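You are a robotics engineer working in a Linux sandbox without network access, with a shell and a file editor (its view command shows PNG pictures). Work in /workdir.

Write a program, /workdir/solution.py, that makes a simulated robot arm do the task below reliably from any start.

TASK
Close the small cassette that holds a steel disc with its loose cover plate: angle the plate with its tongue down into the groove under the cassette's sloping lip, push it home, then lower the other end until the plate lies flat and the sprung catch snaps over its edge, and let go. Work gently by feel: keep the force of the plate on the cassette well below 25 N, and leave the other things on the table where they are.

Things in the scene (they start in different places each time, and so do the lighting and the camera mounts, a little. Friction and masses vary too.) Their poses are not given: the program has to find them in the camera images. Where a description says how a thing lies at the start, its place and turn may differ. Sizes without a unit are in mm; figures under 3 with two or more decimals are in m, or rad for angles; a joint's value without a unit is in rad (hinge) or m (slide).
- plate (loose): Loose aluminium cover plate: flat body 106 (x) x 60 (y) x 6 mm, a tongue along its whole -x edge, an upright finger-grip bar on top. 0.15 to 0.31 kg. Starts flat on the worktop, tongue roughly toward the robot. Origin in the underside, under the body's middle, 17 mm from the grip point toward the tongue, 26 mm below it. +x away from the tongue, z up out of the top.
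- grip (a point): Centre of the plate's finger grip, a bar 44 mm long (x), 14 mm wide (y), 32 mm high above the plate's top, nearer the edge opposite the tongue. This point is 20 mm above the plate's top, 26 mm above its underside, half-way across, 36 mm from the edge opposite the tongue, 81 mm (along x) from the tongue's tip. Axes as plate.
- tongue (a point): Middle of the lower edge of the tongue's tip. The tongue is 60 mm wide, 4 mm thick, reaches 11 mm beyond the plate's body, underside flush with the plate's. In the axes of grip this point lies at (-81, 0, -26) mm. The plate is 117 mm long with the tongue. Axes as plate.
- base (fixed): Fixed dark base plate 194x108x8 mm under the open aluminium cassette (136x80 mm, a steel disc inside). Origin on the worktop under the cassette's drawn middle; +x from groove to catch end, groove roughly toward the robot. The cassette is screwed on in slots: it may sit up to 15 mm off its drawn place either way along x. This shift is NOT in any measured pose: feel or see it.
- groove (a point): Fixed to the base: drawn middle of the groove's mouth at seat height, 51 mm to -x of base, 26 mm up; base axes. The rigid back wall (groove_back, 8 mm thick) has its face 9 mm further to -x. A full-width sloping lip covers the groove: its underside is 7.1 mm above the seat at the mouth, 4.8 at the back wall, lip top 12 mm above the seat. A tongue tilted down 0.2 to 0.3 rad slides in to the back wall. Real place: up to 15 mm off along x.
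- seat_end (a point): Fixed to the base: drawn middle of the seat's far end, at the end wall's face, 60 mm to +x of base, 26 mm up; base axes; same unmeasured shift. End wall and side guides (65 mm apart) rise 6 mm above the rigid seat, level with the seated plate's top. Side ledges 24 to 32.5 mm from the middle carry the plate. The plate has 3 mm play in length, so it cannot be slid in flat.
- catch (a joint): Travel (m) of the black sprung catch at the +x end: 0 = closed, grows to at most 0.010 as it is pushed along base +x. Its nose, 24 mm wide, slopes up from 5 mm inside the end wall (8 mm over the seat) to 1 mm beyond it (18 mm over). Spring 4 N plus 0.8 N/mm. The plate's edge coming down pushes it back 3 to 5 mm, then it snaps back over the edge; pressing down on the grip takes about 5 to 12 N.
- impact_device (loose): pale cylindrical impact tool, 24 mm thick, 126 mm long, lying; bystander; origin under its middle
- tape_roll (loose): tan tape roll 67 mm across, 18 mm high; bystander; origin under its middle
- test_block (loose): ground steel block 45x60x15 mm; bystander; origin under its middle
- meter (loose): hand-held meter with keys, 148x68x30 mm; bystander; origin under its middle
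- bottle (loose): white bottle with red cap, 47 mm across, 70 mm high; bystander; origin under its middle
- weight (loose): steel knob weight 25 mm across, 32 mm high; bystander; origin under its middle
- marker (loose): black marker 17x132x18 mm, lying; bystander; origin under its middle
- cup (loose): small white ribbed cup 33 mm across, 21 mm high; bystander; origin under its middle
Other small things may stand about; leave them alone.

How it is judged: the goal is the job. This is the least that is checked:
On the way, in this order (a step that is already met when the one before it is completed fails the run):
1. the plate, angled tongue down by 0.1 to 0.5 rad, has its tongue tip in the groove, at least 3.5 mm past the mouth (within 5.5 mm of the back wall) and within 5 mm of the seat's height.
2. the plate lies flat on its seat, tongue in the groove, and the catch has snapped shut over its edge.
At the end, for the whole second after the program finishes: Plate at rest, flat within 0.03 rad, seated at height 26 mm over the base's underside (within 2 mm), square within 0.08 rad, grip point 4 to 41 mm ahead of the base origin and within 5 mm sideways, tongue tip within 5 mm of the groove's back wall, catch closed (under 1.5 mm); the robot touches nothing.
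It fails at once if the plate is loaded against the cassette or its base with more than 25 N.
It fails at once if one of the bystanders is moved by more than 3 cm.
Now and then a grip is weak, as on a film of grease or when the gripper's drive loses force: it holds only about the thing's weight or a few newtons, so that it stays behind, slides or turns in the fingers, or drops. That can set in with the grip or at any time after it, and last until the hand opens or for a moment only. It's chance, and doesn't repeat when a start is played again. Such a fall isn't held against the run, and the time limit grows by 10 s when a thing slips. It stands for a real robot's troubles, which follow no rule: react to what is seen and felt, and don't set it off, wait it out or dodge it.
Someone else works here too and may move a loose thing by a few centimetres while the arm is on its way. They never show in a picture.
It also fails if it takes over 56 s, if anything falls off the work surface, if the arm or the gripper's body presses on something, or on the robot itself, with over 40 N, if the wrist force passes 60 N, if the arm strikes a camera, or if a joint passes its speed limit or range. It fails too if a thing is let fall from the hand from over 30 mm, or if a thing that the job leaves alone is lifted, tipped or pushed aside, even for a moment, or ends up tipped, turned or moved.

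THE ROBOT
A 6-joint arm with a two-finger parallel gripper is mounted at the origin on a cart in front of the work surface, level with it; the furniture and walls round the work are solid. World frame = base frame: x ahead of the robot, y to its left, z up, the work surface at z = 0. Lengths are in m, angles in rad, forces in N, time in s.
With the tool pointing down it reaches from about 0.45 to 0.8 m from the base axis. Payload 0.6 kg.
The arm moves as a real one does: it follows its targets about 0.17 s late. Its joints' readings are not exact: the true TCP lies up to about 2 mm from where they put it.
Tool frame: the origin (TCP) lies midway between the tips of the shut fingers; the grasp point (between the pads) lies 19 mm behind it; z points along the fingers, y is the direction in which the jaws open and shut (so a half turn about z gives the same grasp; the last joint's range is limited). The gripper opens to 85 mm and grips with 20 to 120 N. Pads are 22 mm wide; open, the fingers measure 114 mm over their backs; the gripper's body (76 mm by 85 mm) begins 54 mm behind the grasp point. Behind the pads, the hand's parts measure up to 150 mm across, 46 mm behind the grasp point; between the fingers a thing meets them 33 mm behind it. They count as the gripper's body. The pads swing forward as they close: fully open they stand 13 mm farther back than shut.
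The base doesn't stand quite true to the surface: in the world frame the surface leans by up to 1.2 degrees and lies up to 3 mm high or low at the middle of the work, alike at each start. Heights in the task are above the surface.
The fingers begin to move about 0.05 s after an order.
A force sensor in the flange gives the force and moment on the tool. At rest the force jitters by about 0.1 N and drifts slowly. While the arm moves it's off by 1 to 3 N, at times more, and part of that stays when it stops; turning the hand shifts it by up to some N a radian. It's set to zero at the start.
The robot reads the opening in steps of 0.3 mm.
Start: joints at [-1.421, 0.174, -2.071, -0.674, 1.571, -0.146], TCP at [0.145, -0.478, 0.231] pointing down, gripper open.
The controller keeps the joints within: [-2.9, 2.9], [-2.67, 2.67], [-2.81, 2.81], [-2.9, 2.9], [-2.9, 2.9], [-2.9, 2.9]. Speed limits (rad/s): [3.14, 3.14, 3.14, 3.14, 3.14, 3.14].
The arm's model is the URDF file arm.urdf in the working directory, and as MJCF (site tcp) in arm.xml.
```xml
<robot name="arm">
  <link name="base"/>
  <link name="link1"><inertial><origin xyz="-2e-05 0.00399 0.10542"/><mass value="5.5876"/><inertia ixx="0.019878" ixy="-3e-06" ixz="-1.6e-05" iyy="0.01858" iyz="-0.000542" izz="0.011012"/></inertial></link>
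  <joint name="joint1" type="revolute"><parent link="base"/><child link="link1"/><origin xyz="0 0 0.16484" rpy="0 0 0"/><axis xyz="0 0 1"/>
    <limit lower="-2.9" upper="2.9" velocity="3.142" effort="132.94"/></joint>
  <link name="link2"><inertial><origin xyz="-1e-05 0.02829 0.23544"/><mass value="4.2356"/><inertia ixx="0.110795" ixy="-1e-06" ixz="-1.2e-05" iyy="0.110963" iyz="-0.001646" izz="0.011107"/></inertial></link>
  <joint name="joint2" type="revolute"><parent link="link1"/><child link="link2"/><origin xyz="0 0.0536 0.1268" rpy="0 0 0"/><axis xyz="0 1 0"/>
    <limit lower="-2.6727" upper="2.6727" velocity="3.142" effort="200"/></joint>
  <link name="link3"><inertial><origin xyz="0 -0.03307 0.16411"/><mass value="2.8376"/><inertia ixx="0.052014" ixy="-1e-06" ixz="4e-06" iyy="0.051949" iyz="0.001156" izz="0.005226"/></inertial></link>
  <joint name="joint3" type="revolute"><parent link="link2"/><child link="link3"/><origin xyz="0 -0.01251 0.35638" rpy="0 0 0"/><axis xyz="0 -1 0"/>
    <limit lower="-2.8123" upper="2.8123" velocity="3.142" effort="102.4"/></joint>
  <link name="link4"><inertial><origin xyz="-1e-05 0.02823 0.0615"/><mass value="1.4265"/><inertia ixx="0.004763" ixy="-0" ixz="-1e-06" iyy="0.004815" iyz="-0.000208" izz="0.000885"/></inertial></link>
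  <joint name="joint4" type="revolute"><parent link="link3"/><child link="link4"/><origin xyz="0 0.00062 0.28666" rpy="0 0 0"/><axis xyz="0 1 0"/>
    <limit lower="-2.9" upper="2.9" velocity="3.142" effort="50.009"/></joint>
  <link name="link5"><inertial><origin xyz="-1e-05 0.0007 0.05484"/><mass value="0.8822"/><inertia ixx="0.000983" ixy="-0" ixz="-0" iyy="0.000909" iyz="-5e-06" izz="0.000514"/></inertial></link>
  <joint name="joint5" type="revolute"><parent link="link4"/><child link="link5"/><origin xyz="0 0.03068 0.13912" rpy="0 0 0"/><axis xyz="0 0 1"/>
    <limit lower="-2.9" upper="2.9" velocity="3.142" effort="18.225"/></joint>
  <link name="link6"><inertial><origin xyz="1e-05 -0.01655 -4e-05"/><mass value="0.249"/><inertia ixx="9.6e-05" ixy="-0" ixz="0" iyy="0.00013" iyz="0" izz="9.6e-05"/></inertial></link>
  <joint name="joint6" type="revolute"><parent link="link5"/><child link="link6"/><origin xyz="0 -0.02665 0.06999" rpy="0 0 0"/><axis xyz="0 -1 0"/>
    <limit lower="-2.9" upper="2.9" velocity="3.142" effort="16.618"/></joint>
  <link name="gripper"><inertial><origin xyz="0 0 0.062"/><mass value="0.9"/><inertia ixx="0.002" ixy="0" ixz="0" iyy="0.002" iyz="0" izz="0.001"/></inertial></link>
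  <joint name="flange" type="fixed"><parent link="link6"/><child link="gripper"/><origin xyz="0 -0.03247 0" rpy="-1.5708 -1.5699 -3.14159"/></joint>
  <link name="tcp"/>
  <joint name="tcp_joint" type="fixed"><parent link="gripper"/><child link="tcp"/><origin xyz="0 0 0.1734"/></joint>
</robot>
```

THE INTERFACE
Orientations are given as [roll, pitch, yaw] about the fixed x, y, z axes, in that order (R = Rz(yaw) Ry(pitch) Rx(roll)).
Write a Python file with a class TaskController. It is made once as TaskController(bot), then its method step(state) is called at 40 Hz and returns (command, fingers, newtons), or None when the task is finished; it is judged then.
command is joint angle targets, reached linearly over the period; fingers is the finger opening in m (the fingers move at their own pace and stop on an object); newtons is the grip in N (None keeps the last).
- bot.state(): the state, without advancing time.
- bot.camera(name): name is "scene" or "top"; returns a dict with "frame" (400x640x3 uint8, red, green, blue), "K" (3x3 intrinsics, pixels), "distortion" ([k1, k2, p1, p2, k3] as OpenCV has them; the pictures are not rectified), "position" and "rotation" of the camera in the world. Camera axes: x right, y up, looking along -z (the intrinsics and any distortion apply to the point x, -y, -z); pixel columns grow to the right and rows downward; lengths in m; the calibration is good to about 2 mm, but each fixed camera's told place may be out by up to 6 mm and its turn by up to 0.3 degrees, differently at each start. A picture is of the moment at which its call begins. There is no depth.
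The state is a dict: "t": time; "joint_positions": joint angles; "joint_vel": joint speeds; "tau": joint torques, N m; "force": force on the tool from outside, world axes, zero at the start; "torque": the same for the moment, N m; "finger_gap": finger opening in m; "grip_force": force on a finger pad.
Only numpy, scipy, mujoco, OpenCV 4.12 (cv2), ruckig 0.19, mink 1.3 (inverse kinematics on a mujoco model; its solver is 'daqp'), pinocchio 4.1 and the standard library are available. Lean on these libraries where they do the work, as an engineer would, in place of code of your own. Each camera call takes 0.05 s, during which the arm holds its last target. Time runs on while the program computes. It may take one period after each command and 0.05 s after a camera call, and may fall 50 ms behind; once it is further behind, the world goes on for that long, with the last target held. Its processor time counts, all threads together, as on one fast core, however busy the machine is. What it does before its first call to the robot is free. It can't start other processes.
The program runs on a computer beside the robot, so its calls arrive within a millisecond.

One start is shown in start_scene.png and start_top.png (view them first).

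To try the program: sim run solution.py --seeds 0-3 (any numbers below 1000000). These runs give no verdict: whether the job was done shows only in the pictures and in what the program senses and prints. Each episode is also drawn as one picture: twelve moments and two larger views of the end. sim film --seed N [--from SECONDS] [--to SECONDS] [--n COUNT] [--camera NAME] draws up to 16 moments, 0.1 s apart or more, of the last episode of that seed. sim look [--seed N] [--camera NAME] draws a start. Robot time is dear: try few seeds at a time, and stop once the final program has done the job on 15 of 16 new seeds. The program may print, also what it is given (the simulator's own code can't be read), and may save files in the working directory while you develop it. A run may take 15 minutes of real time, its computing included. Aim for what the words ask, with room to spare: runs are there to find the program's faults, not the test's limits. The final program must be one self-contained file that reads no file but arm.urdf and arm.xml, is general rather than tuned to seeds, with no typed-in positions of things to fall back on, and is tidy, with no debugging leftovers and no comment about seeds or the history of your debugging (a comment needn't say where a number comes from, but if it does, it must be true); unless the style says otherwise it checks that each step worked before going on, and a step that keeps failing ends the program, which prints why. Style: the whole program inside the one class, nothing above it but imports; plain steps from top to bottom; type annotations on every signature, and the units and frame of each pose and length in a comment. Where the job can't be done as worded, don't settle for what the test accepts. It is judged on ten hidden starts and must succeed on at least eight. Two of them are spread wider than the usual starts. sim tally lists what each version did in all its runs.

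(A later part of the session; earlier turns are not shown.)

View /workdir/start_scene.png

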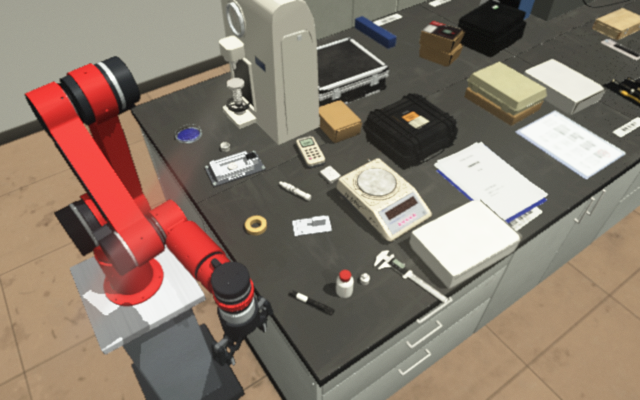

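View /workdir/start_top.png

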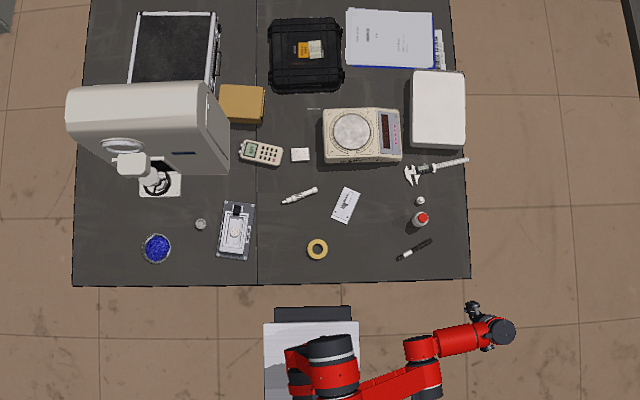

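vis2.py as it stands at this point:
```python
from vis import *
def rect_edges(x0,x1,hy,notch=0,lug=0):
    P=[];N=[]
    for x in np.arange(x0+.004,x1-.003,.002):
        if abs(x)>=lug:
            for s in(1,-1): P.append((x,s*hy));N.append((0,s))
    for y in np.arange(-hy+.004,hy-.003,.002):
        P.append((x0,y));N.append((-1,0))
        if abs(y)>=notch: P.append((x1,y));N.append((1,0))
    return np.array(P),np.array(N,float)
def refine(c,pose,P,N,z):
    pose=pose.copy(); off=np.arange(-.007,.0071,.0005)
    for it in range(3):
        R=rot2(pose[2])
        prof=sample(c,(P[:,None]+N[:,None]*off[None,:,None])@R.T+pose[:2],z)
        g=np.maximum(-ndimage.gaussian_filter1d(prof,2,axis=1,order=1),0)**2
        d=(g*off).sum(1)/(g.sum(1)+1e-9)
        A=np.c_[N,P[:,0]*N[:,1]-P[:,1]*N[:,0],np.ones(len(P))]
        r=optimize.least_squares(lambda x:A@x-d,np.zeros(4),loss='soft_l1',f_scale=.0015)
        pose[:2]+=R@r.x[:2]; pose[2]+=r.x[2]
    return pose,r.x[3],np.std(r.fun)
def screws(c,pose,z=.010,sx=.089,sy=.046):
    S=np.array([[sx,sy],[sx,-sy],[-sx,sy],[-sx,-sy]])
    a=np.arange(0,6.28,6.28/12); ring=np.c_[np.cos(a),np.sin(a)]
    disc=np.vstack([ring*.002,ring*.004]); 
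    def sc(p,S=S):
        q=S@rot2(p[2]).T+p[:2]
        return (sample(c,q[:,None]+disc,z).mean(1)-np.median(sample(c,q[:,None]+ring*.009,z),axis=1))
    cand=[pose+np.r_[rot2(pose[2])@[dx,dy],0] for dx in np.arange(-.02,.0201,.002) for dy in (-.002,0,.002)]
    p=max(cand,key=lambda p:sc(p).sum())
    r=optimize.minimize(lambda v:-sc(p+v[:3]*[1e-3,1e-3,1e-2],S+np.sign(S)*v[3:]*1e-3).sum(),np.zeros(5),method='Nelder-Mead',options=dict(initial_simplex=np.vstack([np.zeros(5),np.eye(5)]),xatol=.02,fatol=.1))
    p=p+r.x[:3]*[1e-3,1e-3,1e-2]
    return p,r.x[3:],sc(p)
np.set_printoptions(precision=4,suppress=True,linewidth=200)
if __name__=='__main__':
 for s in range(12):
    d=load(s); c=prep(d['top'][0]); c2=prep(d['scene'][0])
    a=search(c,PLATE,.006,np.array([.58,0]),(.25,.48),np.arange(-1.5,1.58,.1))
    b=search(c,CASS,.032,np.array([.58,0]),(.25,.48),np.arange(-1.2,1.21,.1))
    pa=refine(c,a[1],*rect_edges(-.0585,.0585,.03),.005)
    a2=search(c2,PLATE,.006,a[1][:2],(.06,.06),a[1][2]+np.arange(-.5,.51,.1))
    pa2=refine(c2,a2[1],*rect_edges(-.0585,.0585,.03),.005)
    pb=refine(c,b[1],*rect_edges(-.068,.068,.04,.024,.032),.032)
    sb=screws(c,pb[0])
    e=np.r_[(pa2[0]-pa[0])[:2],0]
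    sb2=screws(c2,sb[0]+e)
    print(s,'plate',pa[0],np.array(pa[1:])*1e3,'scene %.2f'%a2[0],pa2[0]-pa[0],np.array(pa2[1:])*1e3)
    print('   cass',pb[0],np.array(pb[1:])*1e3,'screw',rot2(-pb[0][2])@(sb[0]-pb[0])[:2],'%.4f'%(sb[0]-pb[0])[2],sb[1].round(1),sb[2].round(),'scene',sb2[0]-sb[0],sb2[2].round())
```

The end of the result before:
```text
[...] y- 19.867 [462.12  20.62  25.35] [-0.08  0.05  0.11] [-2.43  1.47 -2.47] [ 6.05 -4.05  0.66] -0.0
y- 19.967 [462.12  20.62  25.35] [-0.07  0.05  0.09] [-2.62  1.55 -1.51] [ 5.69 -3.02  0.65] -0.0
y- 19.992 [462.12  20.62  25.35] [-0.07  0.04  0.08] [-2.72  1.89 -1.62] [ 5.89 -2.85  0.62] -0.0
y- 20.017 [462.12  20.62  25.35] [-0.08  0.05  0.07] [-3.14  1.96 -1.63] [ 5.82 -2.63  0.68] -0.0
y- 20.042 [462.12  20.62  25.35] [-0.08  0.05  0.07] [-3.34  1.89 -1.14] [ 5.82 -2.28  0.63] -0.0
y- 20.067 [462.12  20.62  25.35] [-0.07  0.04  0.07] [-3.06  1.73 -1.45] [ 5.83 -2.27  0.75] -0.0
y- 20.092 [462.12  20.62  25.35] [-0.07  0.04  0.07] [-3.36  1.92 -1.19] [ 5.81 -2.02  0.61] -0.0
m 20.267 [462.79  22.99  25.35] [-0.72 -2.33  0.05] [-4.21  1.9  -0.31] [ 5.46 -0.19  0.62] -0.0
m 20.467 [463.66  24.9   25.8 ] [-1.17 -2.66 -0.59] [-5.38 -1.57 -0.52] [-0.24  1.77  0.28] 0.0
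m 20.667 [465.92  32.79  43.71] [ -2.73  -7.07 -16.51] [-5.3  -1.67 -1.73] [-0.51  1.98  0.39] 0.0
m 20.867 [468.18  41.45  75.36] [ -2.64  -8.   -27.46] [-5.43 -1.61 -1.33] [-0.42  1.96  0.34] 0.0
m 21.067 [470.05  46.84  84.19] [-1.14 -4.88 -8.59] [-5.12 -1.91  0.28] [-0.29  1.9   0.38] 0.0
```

```bash
cd /workdir; cat > idn.py <<'E'
import pickle,numpy as np
from scipy import optimize,signal
L=pickle.load(open('logs/exp.pkl','rb'))
t=np.array([l[1]['t'] for l in L]);u=np.array([l[2][:3] for l in L]);y=np.array([l[3] for l in L])
for a,b in((20.2,22),(8.3,10),(13.1,14.5)):
  m=(t>a-.6)&(t<b); tt=np.arange(t[m][0],t[m][-1],.002)
  def f(p):
    out=[]
    for k in range(3):
        uu=np.interp(tt-p[0],t[m]+.025,u[m,k]); u0=uu[0]
        _,yy,_=signal.lsim(([1],[p[2]**2,p[1],1]),uu-u0,tt-tt[0])
        out.append((np.interp(t[m],tt,yy+u0)-y[m,k])[t[m]>a])
    return np.concatenate(out)*1e3
  r=optimize.least_squares(f,[.02,.14,.06]);print(r.x,np.std(r.fun))
E
python3 idn.py
```

View /workdir/pics/film_15_0.png

```text
[0.08290812 0.0759942  0.00046829] 0.3785259603330938
[ 0.07490157  0.08720189 -0.00027562] 0.28156368104977303
[0.07899984 0.08460712 0.00130821] 0.23713139699684363
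```

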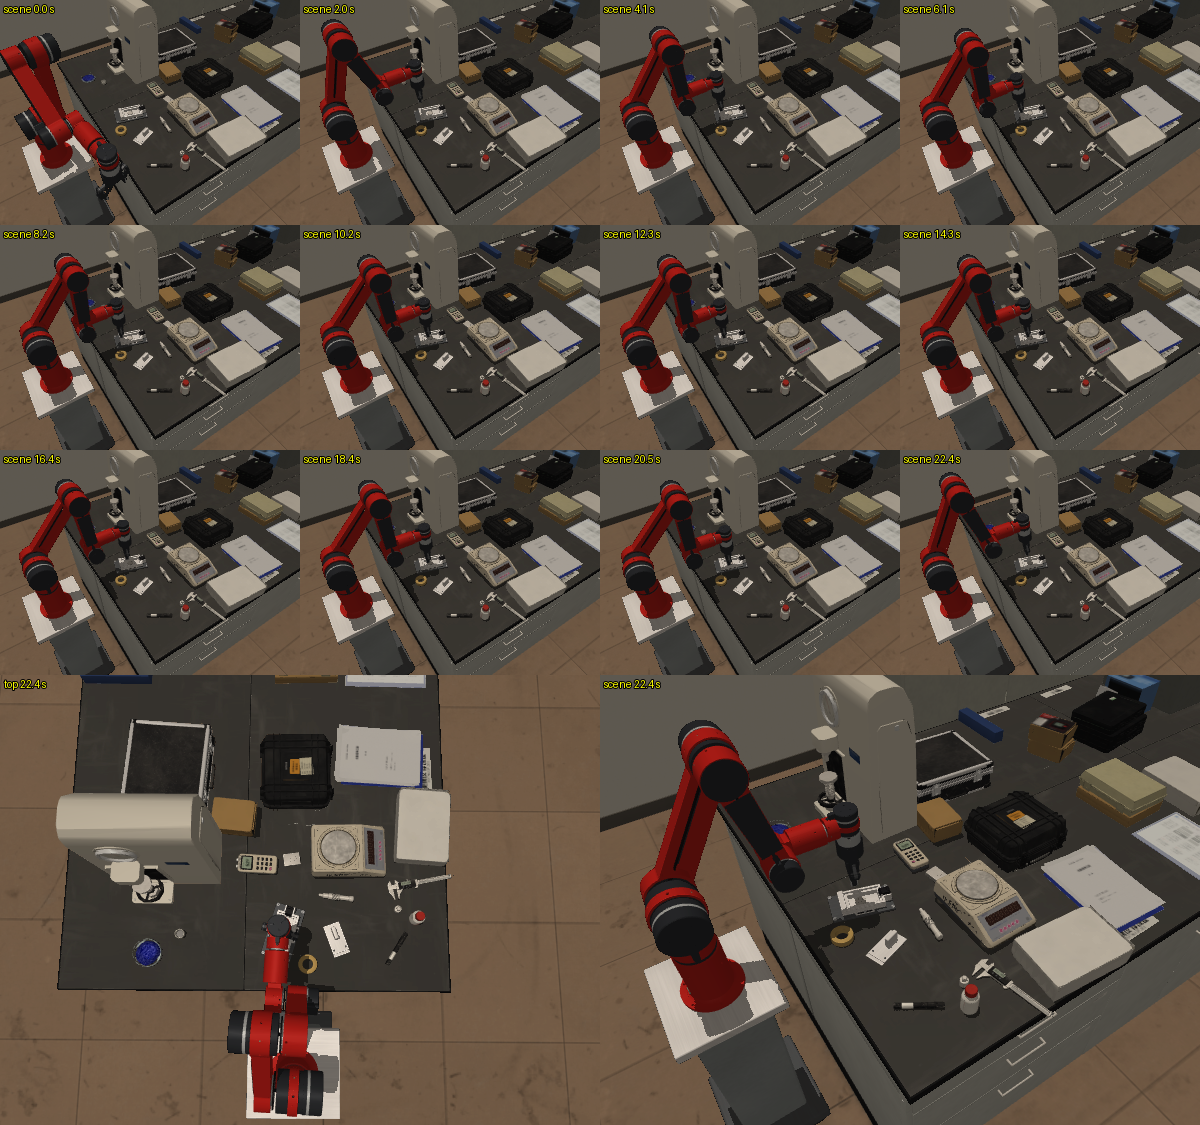

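```bash
cd /workdir; cat > solution.py <<'E'
from collections import deque
from collections.abc import Generator, Iterator
from typing import Any

import cv2
import mink
import mujoco
import numpy as np
import ruckig
from scipy import ndimage, optimize
from scipy.spatial.transform import Rotation


class TaskController:
    """Closes the cassette with its cover plate."""

    PERIOD = 0.025
    LIP_TOP = 0.012
    MOUTH_X = 0.009
    GUIDE_Y = 0.0325
    SEAT_Z = 0.026
    MIDDLE_X = 0.060
    PLATE_LENGTH = 0.117
    PLATE_TOP = 0.006
    BAR_TOP = 0.038
    BAR_WIDTH = 0.014
    HOLD_X = 0.074
    PAD_HALF = 0.011
    FINGER_THICKNESS = 0.0065
    OPEN = 0.036
    GRIP = 40.0
    TILT = 0.25
    TRAVEL_Z = 0.10
    LAND_X = 0.016
    X, Y, Z = np.eye(3)

    PLATE_LOOK = ((-0.0685, 0.0685, 0.040, 0.0), (-0.0585, 0.0585, 0.030, 1.0))
    CASSETTE_LOOK = ((-0.080, 0.100, 0.054, 0.2), (-0.068, 0.068, 0.040, 1.0),
                     (0.068, 0.088, 0.018, 0.8), (0.056, 0.088, 0.012, 0.0))

    def __init__(self, bot: Any) -> None:
        cv2.setNumThreads(1)
        model = mujoco.MjModel.from_xml_path("arm.xml")
        self.arm = mink.Configuration(model)
        self.reach = mink.FrameTask("tcp", "site", position_cost=1.0, orientation_cost=0.3)
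        self.limits = [mink.ConfigurationLimit(model)]
        self.bot = bot
        self.state = bot.state()
        self.joints = self.state["joint_positions"].copy()
        self.opening = 0.0
        self.point = np.zeros(3)
        self.target = self.measured()
        self.forces = deque(maxlen=6)
        self.zero = np.zeros(3)
        self.steps = self.job()

    def step(self, state: dict) -> tuple[np.ndarray, float, float] | None:
        self.state = state
        self.forces.append(state["force"])
        try:
            next(self.steps)
        except StopIteration:
            return None
        except RuntimeError as reason:
            print(f"Stopped at {state['t']:.1f} s: {reason}")
            return None
        return self.joints, self.opening, self.GRIP

    def job(self) -> Iterator[None]:
        self.survey()
        yield from self.feel_cassette()
        yield from self.pick_up()
        yield from self.carry()
        yield from self.land_tongue()
        yield from self.push_home()
        yield from self.lower()
        yield from self.let_go()
        yield from self.press()
        yield from self.move(self.target + np.r_[0, 0, 0.05, 0, 0, 0])

    def survey(self) -> None:
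        top, scene = self.picture("top"), self.picture("scene")
        bench, half = np.array([0.58, 0.0]), (0.27, 0.48)
        score, cassette = self.search(top, self.CASSETTE_LOOK, 0.032, bench, half, np.arange(-1.3, 1.31, 0.1))
        cassette = self.fit_outline(top, cassette, 0.068, 0.040, 0.032, True)
        cassette[2] = (cassette[2] + self.screw_yaw(top, cassette)) / 2
        self.seat = self.within(np.r_[cassette[:2], self.SEAT_Z, 0, 0, cassette[2]], -self.MIDDLE_X, 0, 0)
        score, self.plate = self.search(top, self.PLATE_LOOK, 0.005, bench, half, np.arange(-1.5, 1.6, 0.1))
        self.plate = self.fit_outline(top, self.plate, 0.0585, 0.030, 0.005)
        self.scene_error = self.track_plate(scene, self.plate, 0.03) - self.plate

    def feel_cassette(self) -> Iterator[None]:
        seen = self.seat.copy()
        yield from self.swing(self.within(seen, 0, 0, 0.08))
        yield from self.move(self.within(seen, 0, 0, self.LIP_TOP + 0.014))
        hit = yield from self.touch(-self.Z, 0.030, 0.015)
        self.seat[2] = hit[2] - self.LIP_TOP
        yield from self.move(self.within(self.seat, 0.038, 0, self.LIP_TOP + 0.004))
        yield from self.move(self.within(self.seat, 0.038, 0, 0.003))
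        hit = yield from self.touch(-self.X, 0.036, 0.02)
        self.seat = self.within(self.seat, self.local(hit)[0] - self.PAD_HALF - self.MOUTH_X, 0, 0)
        reach = self.GUIDE_Y - self.FINGER_THICKNESS
        yield from self.move(self.within(self.seat, 0.028, reach - 0.016, 0.003))
        hit = yield from self.touch(self.Y, 0.034, 0.02)
        left = self.local(hit)[1]
        yield from self.move(self.within(self.seat, 0.028, left - 2 * reach + 0.006, 0.003))
        hit = yield from self.touch(-self.Y, 0.012, 0.02)
        right = self.local(hit)[1]
        self.seat = self.within(self.seat, 0, (left + right) / 2, 0)
        self.top_error = (seen - self.seat)[:2]
        print("seat", self.seat, "err", self.top_error, "span", left - right, self.state["t"])

    def pick_up(self) -> Iterator[None]:
        self.opening = 0.0
        yield from self.move(self.within(self.seat, 0.028, 0, 0.06))
        self.opening = self.OPEN
        yield from self.move(self.over_plate(0.085))
        yield from self.move(self.over_plate(0.06))
        yield from self.wait(0.15)
        old = self.plate
        self.plate = self.track_plate(self.picture("scene"), self.plate + self.scene_error, 0.07) - self.scene_error
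        print("plate", old, "moved", self.plate - old)
        yield from self.move(self.over_plate(0.06))
        hit = yield from self.touch(-self.Z, 0.040, 0.03, settle=0.1)
        hit = yield from self.touch(-self.Z, 0.030, 0.015, settle=0.0)
        print("plate top", hit[:3], self.state["t"])
        yield from self.move(hit + np.r_[0, 0, 0.004, 0, 0, 0])
        self.opening = 0.0
        yield from self.wait(0.6)
        print("gap", self.state["finger_gap"])
        self.steer(np.array([-self.HOLD_X, 0, -self.PLATE_TOP - 0.003]))

    def over_plate(self, height: float) -> np.ndarray:
        middle = np.r_[self.plate[:2] - self.top_error, self.seat[2] - self.SEAT_Z, 0, 0, self.plate[2]]
        return self.within(middle, self.HOLD_X - self.PLATE_LENGTH / 2, 0, height)

    def carry(self) -> Iterator[None]:
        yield from self.move(self.target + np.r_[0, 0, 0.075, 0, 0, 0])
        yield from self.move(self.within(self.seat, self.LAND_X, 0, 0.05, self.TILT))

    def land_tongue(self) -> Iterator[None]:
        yield from self.move(self.within(self.seat, self.LAND_X, 0, 0.025, self.TILT))
        hit = yield from self.touch(-self.Z, 0.018, 0.02)
        hit = yield from self.touch(-self.Z, 0.014, 0.007, settle=0.0, back=0.0)
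        print("landed", self.local(hit), self.state["t"])

    def push_home(self) -> Iterator[None]:
        while self.force()[0] < 6.0 and self.local(self.target)[0] > -0.008:
            yield from self.comply(np.array([-0.008, 0, 0]), np.array([np.nan, 0, 2.5]))
        hit = self.measured()
        print("home", self.local(hit), self.state["t"])
        self.aim(hit)

    def lower(self) -> Iterator[None]:
        while -self.target[4] > 0.14:
            yield from self.comply(np.zeros(3), np.array([2.0, 0, 2.5]), 0.12)
        print("half", self.local(self.measured()), self.state["t"])
        while -self.target[4] > -0.02 and self.force()[2] < 14:
            yield from self.comply(np.zeros(3), np.array([np.nan, 0, np.nan]), 0.06)
        print("flat", self.local(self.measured()), self.measured()[3:], self.state["t"])
        self.aim(self.measured())

    def let_go(self) -> Iterator[None]:
        self.opening = self.OPEN
        yield from self.wait(0.4)
        self.steer(np.zeros(3))
        yield from self.move(self.within(self.seat, self.HOLD_X, 0, self.BAR_TOP + 0.016))

    def press(self) -> Iterator[None]:
        self.opening = 0.0
        yield from self.wait(0.2)
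        hit = yield from self.touch(-self.Z, 0.02, 0.01)
        print("bar", self.local(hit), self.state["t"])

    # Motion

    def within(self, frame: np.ndarray, x: float, y: float, z: float, tilt: float = 0.0) -> np.ndarray:
        turn = Rotation.from_euler("xyz", frame[3:])
        return np.r_[frame[:3] + turn.apply([x, y, z]), (turn * Rotation.from_euler("y", -tilt)).as_euler("xyz")]

    def local(self, pose: np.ndarray) -> np.ndarray:
        return Rotation.from_euler("xyz", self.seat[3:]).inv().apply(pose[:3] - self.seat[:3])

    def measured(self) -> np.ndarray:
        self.arm.update(self.state["joint_positions"])
        tcp = self.arm.get_transform_frame_to_world("tcp", "site")
        turn = tcp.rotation().as_matrix() * [1, -1, -1]
        return np.r_[tcp.translation() + turn @ self.point, Rotation.from_matrix(turn).as_euler("xyz")]

    def steer(self, point: np.ndarray) -> None:
        self.target = self.within(self.target, *(point - self.point))
        self.point = point

    def solve(self, pose: np.ndarray, rounds: int, damping: float) -> np.ndarray:
        turn = Rotation.from_euler("xyz", pose[3:]).as_matrix()
        self.reach.set_target(mink.SE3.from_rotation_and_translation(
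            mink.SO3.from_matrix(turn * [1, -1, -1]), pose[:3] - turn @ self.point))
        self.arm.update(self.joints)
        for _ in range(rounds):
            change = mink.solve_ik(self.arm, [self.reach], 1.0, "daqp", damping, limits=self.limits)
            self.arm.integrate_inplace(change, 1.0)
        return self.arm.q

    def aim(self, pose: np.ndarray) -> None:
        self.target = pose.copy()
        self.joints = self.solve(pose, 2, 1e-6)

    def profile(self, start: np.ndarray, goal: np.ndarray, speed: list[float], acceleration: list[float]) -> Iterator[np.ndarray]:
        task = ruckig.InputParameter(6)
        task.current_position, task.target_position = start, goal
        task.max_velocity, task.max_acceleration = speed, acceleration
        task.max_jerk = [10 * a for a in acceleration]
        task.synchronization = ruckig.Synchronization.Phase
        path = ruckig.Trajectory(6)
        ruckig.Ruckig(6).calculate(task, path)
        for t in np.arange(0, path.duration, self.PERIOD) + self.PERIOD:
            yield np.array(path.at_time(min(t, path.duration))[0])

    def swing(self, pose: np.ndarray) -> Iterator[None]:
        for self.joints in self.profile(self.joints, self.solve(pose, 40, 1e-2), [1.6] * 6, [3.5] * 6):
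            yield
        self.aim(pose)

    def move(self, pose: np.ndarray) -> Iterator[None]:
        for between in self.profile(self.target, pose, [0.4] * 3 + [1.2] * 3, [1.0] * 3 + [3.0] * 3):
            self.aim(between)
            yield

    def wait(self, seconds: float) -> Iterator[None]:
        for _ in range(round(seconds / self.PERIOD)):
            yield

    def force(self) -> np.ndarray:
        mean = (self.forces[-1] + self.forces[-2]) / 2
        return Rotation.from_euler("xyz", self.seat[3:]).inv().apply(mean - self.zero)

    def touch(self, direction: np.ndarray, distance: float, speed: float, settle: float = 0.25,
              back: float = 0.003) -> Generator[None, None, np.ndarray | None]:
        if settle:
            yield from self.wait(settle)
            self.zero = np.mean(self.forces, axis=0)
        way = np.r_[Rotation.from_euler("xyz", self.seat[3:]).apply(direction), 0, 0, 0]
        for _ in range(round(distance / speed / self.PERIOD)):
            self.aim(self.target + way * speed * self.PERIOD)
            yield
            if -self.force() @ direction > 2.5:
                hit = self.measured()
                self.aim(hit - way * back)
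                yield from self.wait(0.15)
                return hit
        return None

    def comply(self, velocity: np.ndarray, wanted: np.ndarray, lowering: float = 0.0) -> Iterator[None]:
        give = np.clip(np.nan_to_num(self.force() - wanted) * [0.0005, 0.0005, 0.0004], -0.004, 0.004)
        way = Rotation.from_euler("xyz", self.seat[3:]).apply(velocity + give)
        self.aim(self.target + np.r_[way, 0, lowering, 0] * self.PERIOD)
        yield

    # Vision

    def picture(self, name: str) -> dict:
        shot = self.bot.camera(name)
        return {**shot, "grey": shot["frame"].min(axis=2).astype(np.float32)}

    def brightness(self, shot: dict, xy: np.ndarray, z: float) -> np.ndarray:
        world = np.concatenate([xy, np.full_like(xy[..., :1], z)], axis=-1)
        ray = (world - shot["position"]) @ Rotation.from_euler("xyz", shot["rotation"]).as_matrix() * [1, -1, -1]
        pixels = cv2.projectPoints(ray.reshape(-1, 3), np.zeros(3), np.zeros(3), shot["K"], shot["distortion"])[0]
        values = ndimage.map_coordinates(shot["grey"], pixels[:, 0, ::-1].T, order=1, mode="nearest")
        return values.reshape(xy.shape[:-1])

    def turn(self, yaw: float) -> np.ndarray:
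        return np.array([[np.cos(yaw), -np.sin(yaw)], [np.sin(yaw), np.cos(yaw)]])

    def grid(self, half_x: float, half_y: float) -> np.ndarray:
        axes = [np.arange(-round(half / 0.003), round(half / 0.003) + 1) * 0.003 for half in (half_x, half_y)]
        return np.stack(np.meshgrid(*axes, indexing="ij"), axis=-1)

    def search(self, shot: dict, look: tuple, z: float, centre: np.ndarray, half: tuple[float, float],
               yaws: np.ndarray) -> tuple[float, np.ndarray]:
        radius = max(np.hypot(max(-x0, x1), half_y) for x0, x1, half_y, _ in look)
        patch, area = self.grid(radius, radius), centre + self.grid(half[0] + radius, half[1] + radius)
        image = self.brightness(shot, area, z)
        image = np.clip(image / np.median(image) - 1, -0.5, 1.2)
        best = (-1.0, np.zeros(3))
        for yaw in yaws:
            x, y = np.moveaxis(patch @ self.turn(yaw), -1, 0)
            template, mask = np.zeros((2, *x.shape), np.float32)
            for x0, x1, half_y, shade in look:
                box = (x0 < x) & (x < x1) & (abs(y) < half_y)
                template[box], mask[box] = shade, 1
            match = np.nan_to_num(cv2.matchTemplate(image, template, cv2.TM_CCOEFF_NORMED, mask=mask), posinf=0)
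            _, score, _, (column, row) = cv2.minMaxLoc(match)
            if score > best[0]:
                best = (score, np.r_[area[row + len(patch) // 2, column + len(patch) // 2], yaw])
        return best

    def fit_outline(self, shot: dict, place: np.ndarray, half_x: float, half_y: float, z: float,
                    corners_only: bool = False) -> np.ndarray:
        xs, ys = (np.arange(0.004 - half, half - 0.003, 0.002) for half in (half_x, half_y))
        edge = [(x, s * half_y, 0, s) for s in (1, -1) for x in xs if not corners_only or abs(x) > 0.032]
        edge += [(s * half_x, y, s, 0) for s in (1, -1) for y in ys if not corners_only or s < 0 or abs(y) > 0.024]
        points, normals = np.hsplit(np.array(edge), 2)
        across = np.linspace(-0.007, 0.007, 29)
        lines = points[:, None] + normals[:, None] * across[:, None]
        effect = np.c_[normals, points[:, 0] * normals[:, 1] - points[:, 1] * normals[:, 0], np.ones(len(edge))]
        for _ in range(3):
            shades = self.brightness(shot, lines @ self.turn(place[2]).T + place[:2], z)
            fall = np.minimum(ndimage.gaussian_filter1d(shades, 2, axis=1, order=1), 0) ** 2
            offsets = fall @ across / (fall.sum(axis=1) + 1e-9)
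            fit = optimize.least_squares(lambda v: effect @ v - offsets, np.zeros(4), loss="soft_l1", f_scale=0.0015).x
            place = place + np.r_[self.turn(place[2]) @ fit[:2], fit[2]]
        return place

    def screw_yaw(self, shot: dict, cassette: np.ndarray) -> float:
        screws = np.array([(x, y) for x in (-0.091, 0.091) for y in (-0.0475, 0.0475)])
        ring = np.array([self.turn(a)[0] for a in np.linspace(0, 2 * np.pi, 12, endpoint=False)])
        spots = screws[:, None] + np.vstack([0.002 * ring, 0.004 * ring, 0.009 * ring])

        def dullness(v: np.ndarray) -> float:
            shades = self.brightness(shot, (spots + v[:2]) @ self.turn(cassette[2] + v[2]).T + cassette[:2], 0.010)
            return float(np.sum(np.median(shades[:, 24:], axis=1) - shades[:, :24].mean(axis=1)))

        start = min((np.array([x, 0, 0]) for x in np.arange(-0.008, 0.032, 0.002)), key=dullness)
        simplex = start + np.vstack([np.zeros(3), np.diag([0.001, 0.001, 0.01])])
        fit = optimize.minimize(dullness, start, method="Nelder-Mead", options={"initial_simplex": simplex, "fatol": 0.1})
        return cassette[2] + fit.x[2]

    def track_plate(self, shot: dict, near: np.ndarray, spread: float) -> np.ndarray:
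        score, place = self.search(shot, self.PLATE_LOOK, 0.005, near[:2], (spread, spread), near[2] + np.arange(-0.7, 0.71, 0.1))
        print("track", score)
        return self.fit_outline(shot, place, 0.0585, 0.030, 0.005)
E
cat > wrap.txt <<'E'

import pickle, time, os
np.set_printoptions(precision=4,suppress=True,linewidth=200)
_Base=TaskController
class TaskController(_Base):
    def __init__(s,bot):
        s.log=[]; s.shots=[]; super().__init__(bot)
    def picture(s,name):
        p=super().picture(name); s.shots.append((name,s.state['t'],p)); return p
    def tag(s):
        g=s.steps; n=[]
        while g is not None and hasattr(g,'gi_code'): n.append(g.gi_code.co_name); g=g.gi_yieldfrom
        return '/'.join(n[1:])
    def step(s,st):
        try: r=super().step(st)
        except Exception:
            import traceback; print(traceback.format_exc()[-600:]); r=None
        if r is None:
            f='logs/%d.pkl'%time.time_ns(); print(f); pickle.dump((s.log,s.shots),open(f,'wb')); return None
        m=s.measured()
        s.log.append((s.tag(),st,s.local(s.target),s.local(m),m[3:],Rotation.from_euler('xyz',s.seat[3:]).inv().apply(st['force']-s.zero),Rotation.from_euler('xyz',s.seat[3:]).inv().apply(st['torque'])))
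        return r
E
cat > go.sh <<'E'
cat solution.py wrap.txt $2 > dev.py; sim run dev.py --seeds $1
E
cat > pl.py <<'E'
import pickle,numpy as np,sys,glob
np.set_printoptions(precision=1,suppress=True,linewidth=200,floatmode='fixed')
f=sorted(glob.glob('logs/1*.pkl'))[int(sys.argv[1])] if len(sys.argv[1])<4 else glob.glob('logs/*%s.pkl'%sys.argv[1])[0]
L,_=pickle.load(open(f,'rb'))
a,b,n=float(sys.argv[2]),float(sys.argv[3]),int(sys.argv[4])
for tag,s,t,m,r,F,T in L[::n]:
    if a<=s['t']<=b: print('%.2f'%s['t'],tag[-22:],t*1e3,m*1e3,'%.3f'%-r[1],'F',F,'T',T*10,'g%.1f %.0f'%(s['finger_gap']*1e3,s['grip_force']))
E
bash go.sh 0
```

```text
seed 0: ran (32.37 s, 0.8 s of it while the program computed)
  peaks (forces smoothed over 0.04 s; joint_speed as a share of its limit): {'wrist_N': 14.48, 'joint_speed': 0.57}
  printed:
    track 0.7741948962211609
    seat [ 0.4276  0.0581  0.0222  0.      0.     -0.2936] err [0.0042 0.0003] span 0.05188643351246995 10.3
    track 0.7742483615875244
    plate [ 0.462  -0.1494  0.3493] moved [-0.0007 -0.0009  0.0102]
    plate top [ 0.472  -0.1453  0.0031] 15.475
    gap 0.013319999999999999
    landed [ 0.0166  0.0001 -0.0012] 21.125
    home [-0.0005  0.0001 -0.0006] 23.575
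    half [-0.0005  0.0001 -0.0008] 24.55
    flat [ 0.0012 -0.      0.001 ] [ 0.0002  0.0052 -0.2933] 27.175
    bar [0.0743 0.0001 0.0383] 30.5
    logs/1799213635243877459.pkl
seed 0 drawn, picture: /workdir/pics/film_16_0.png
1 run
```

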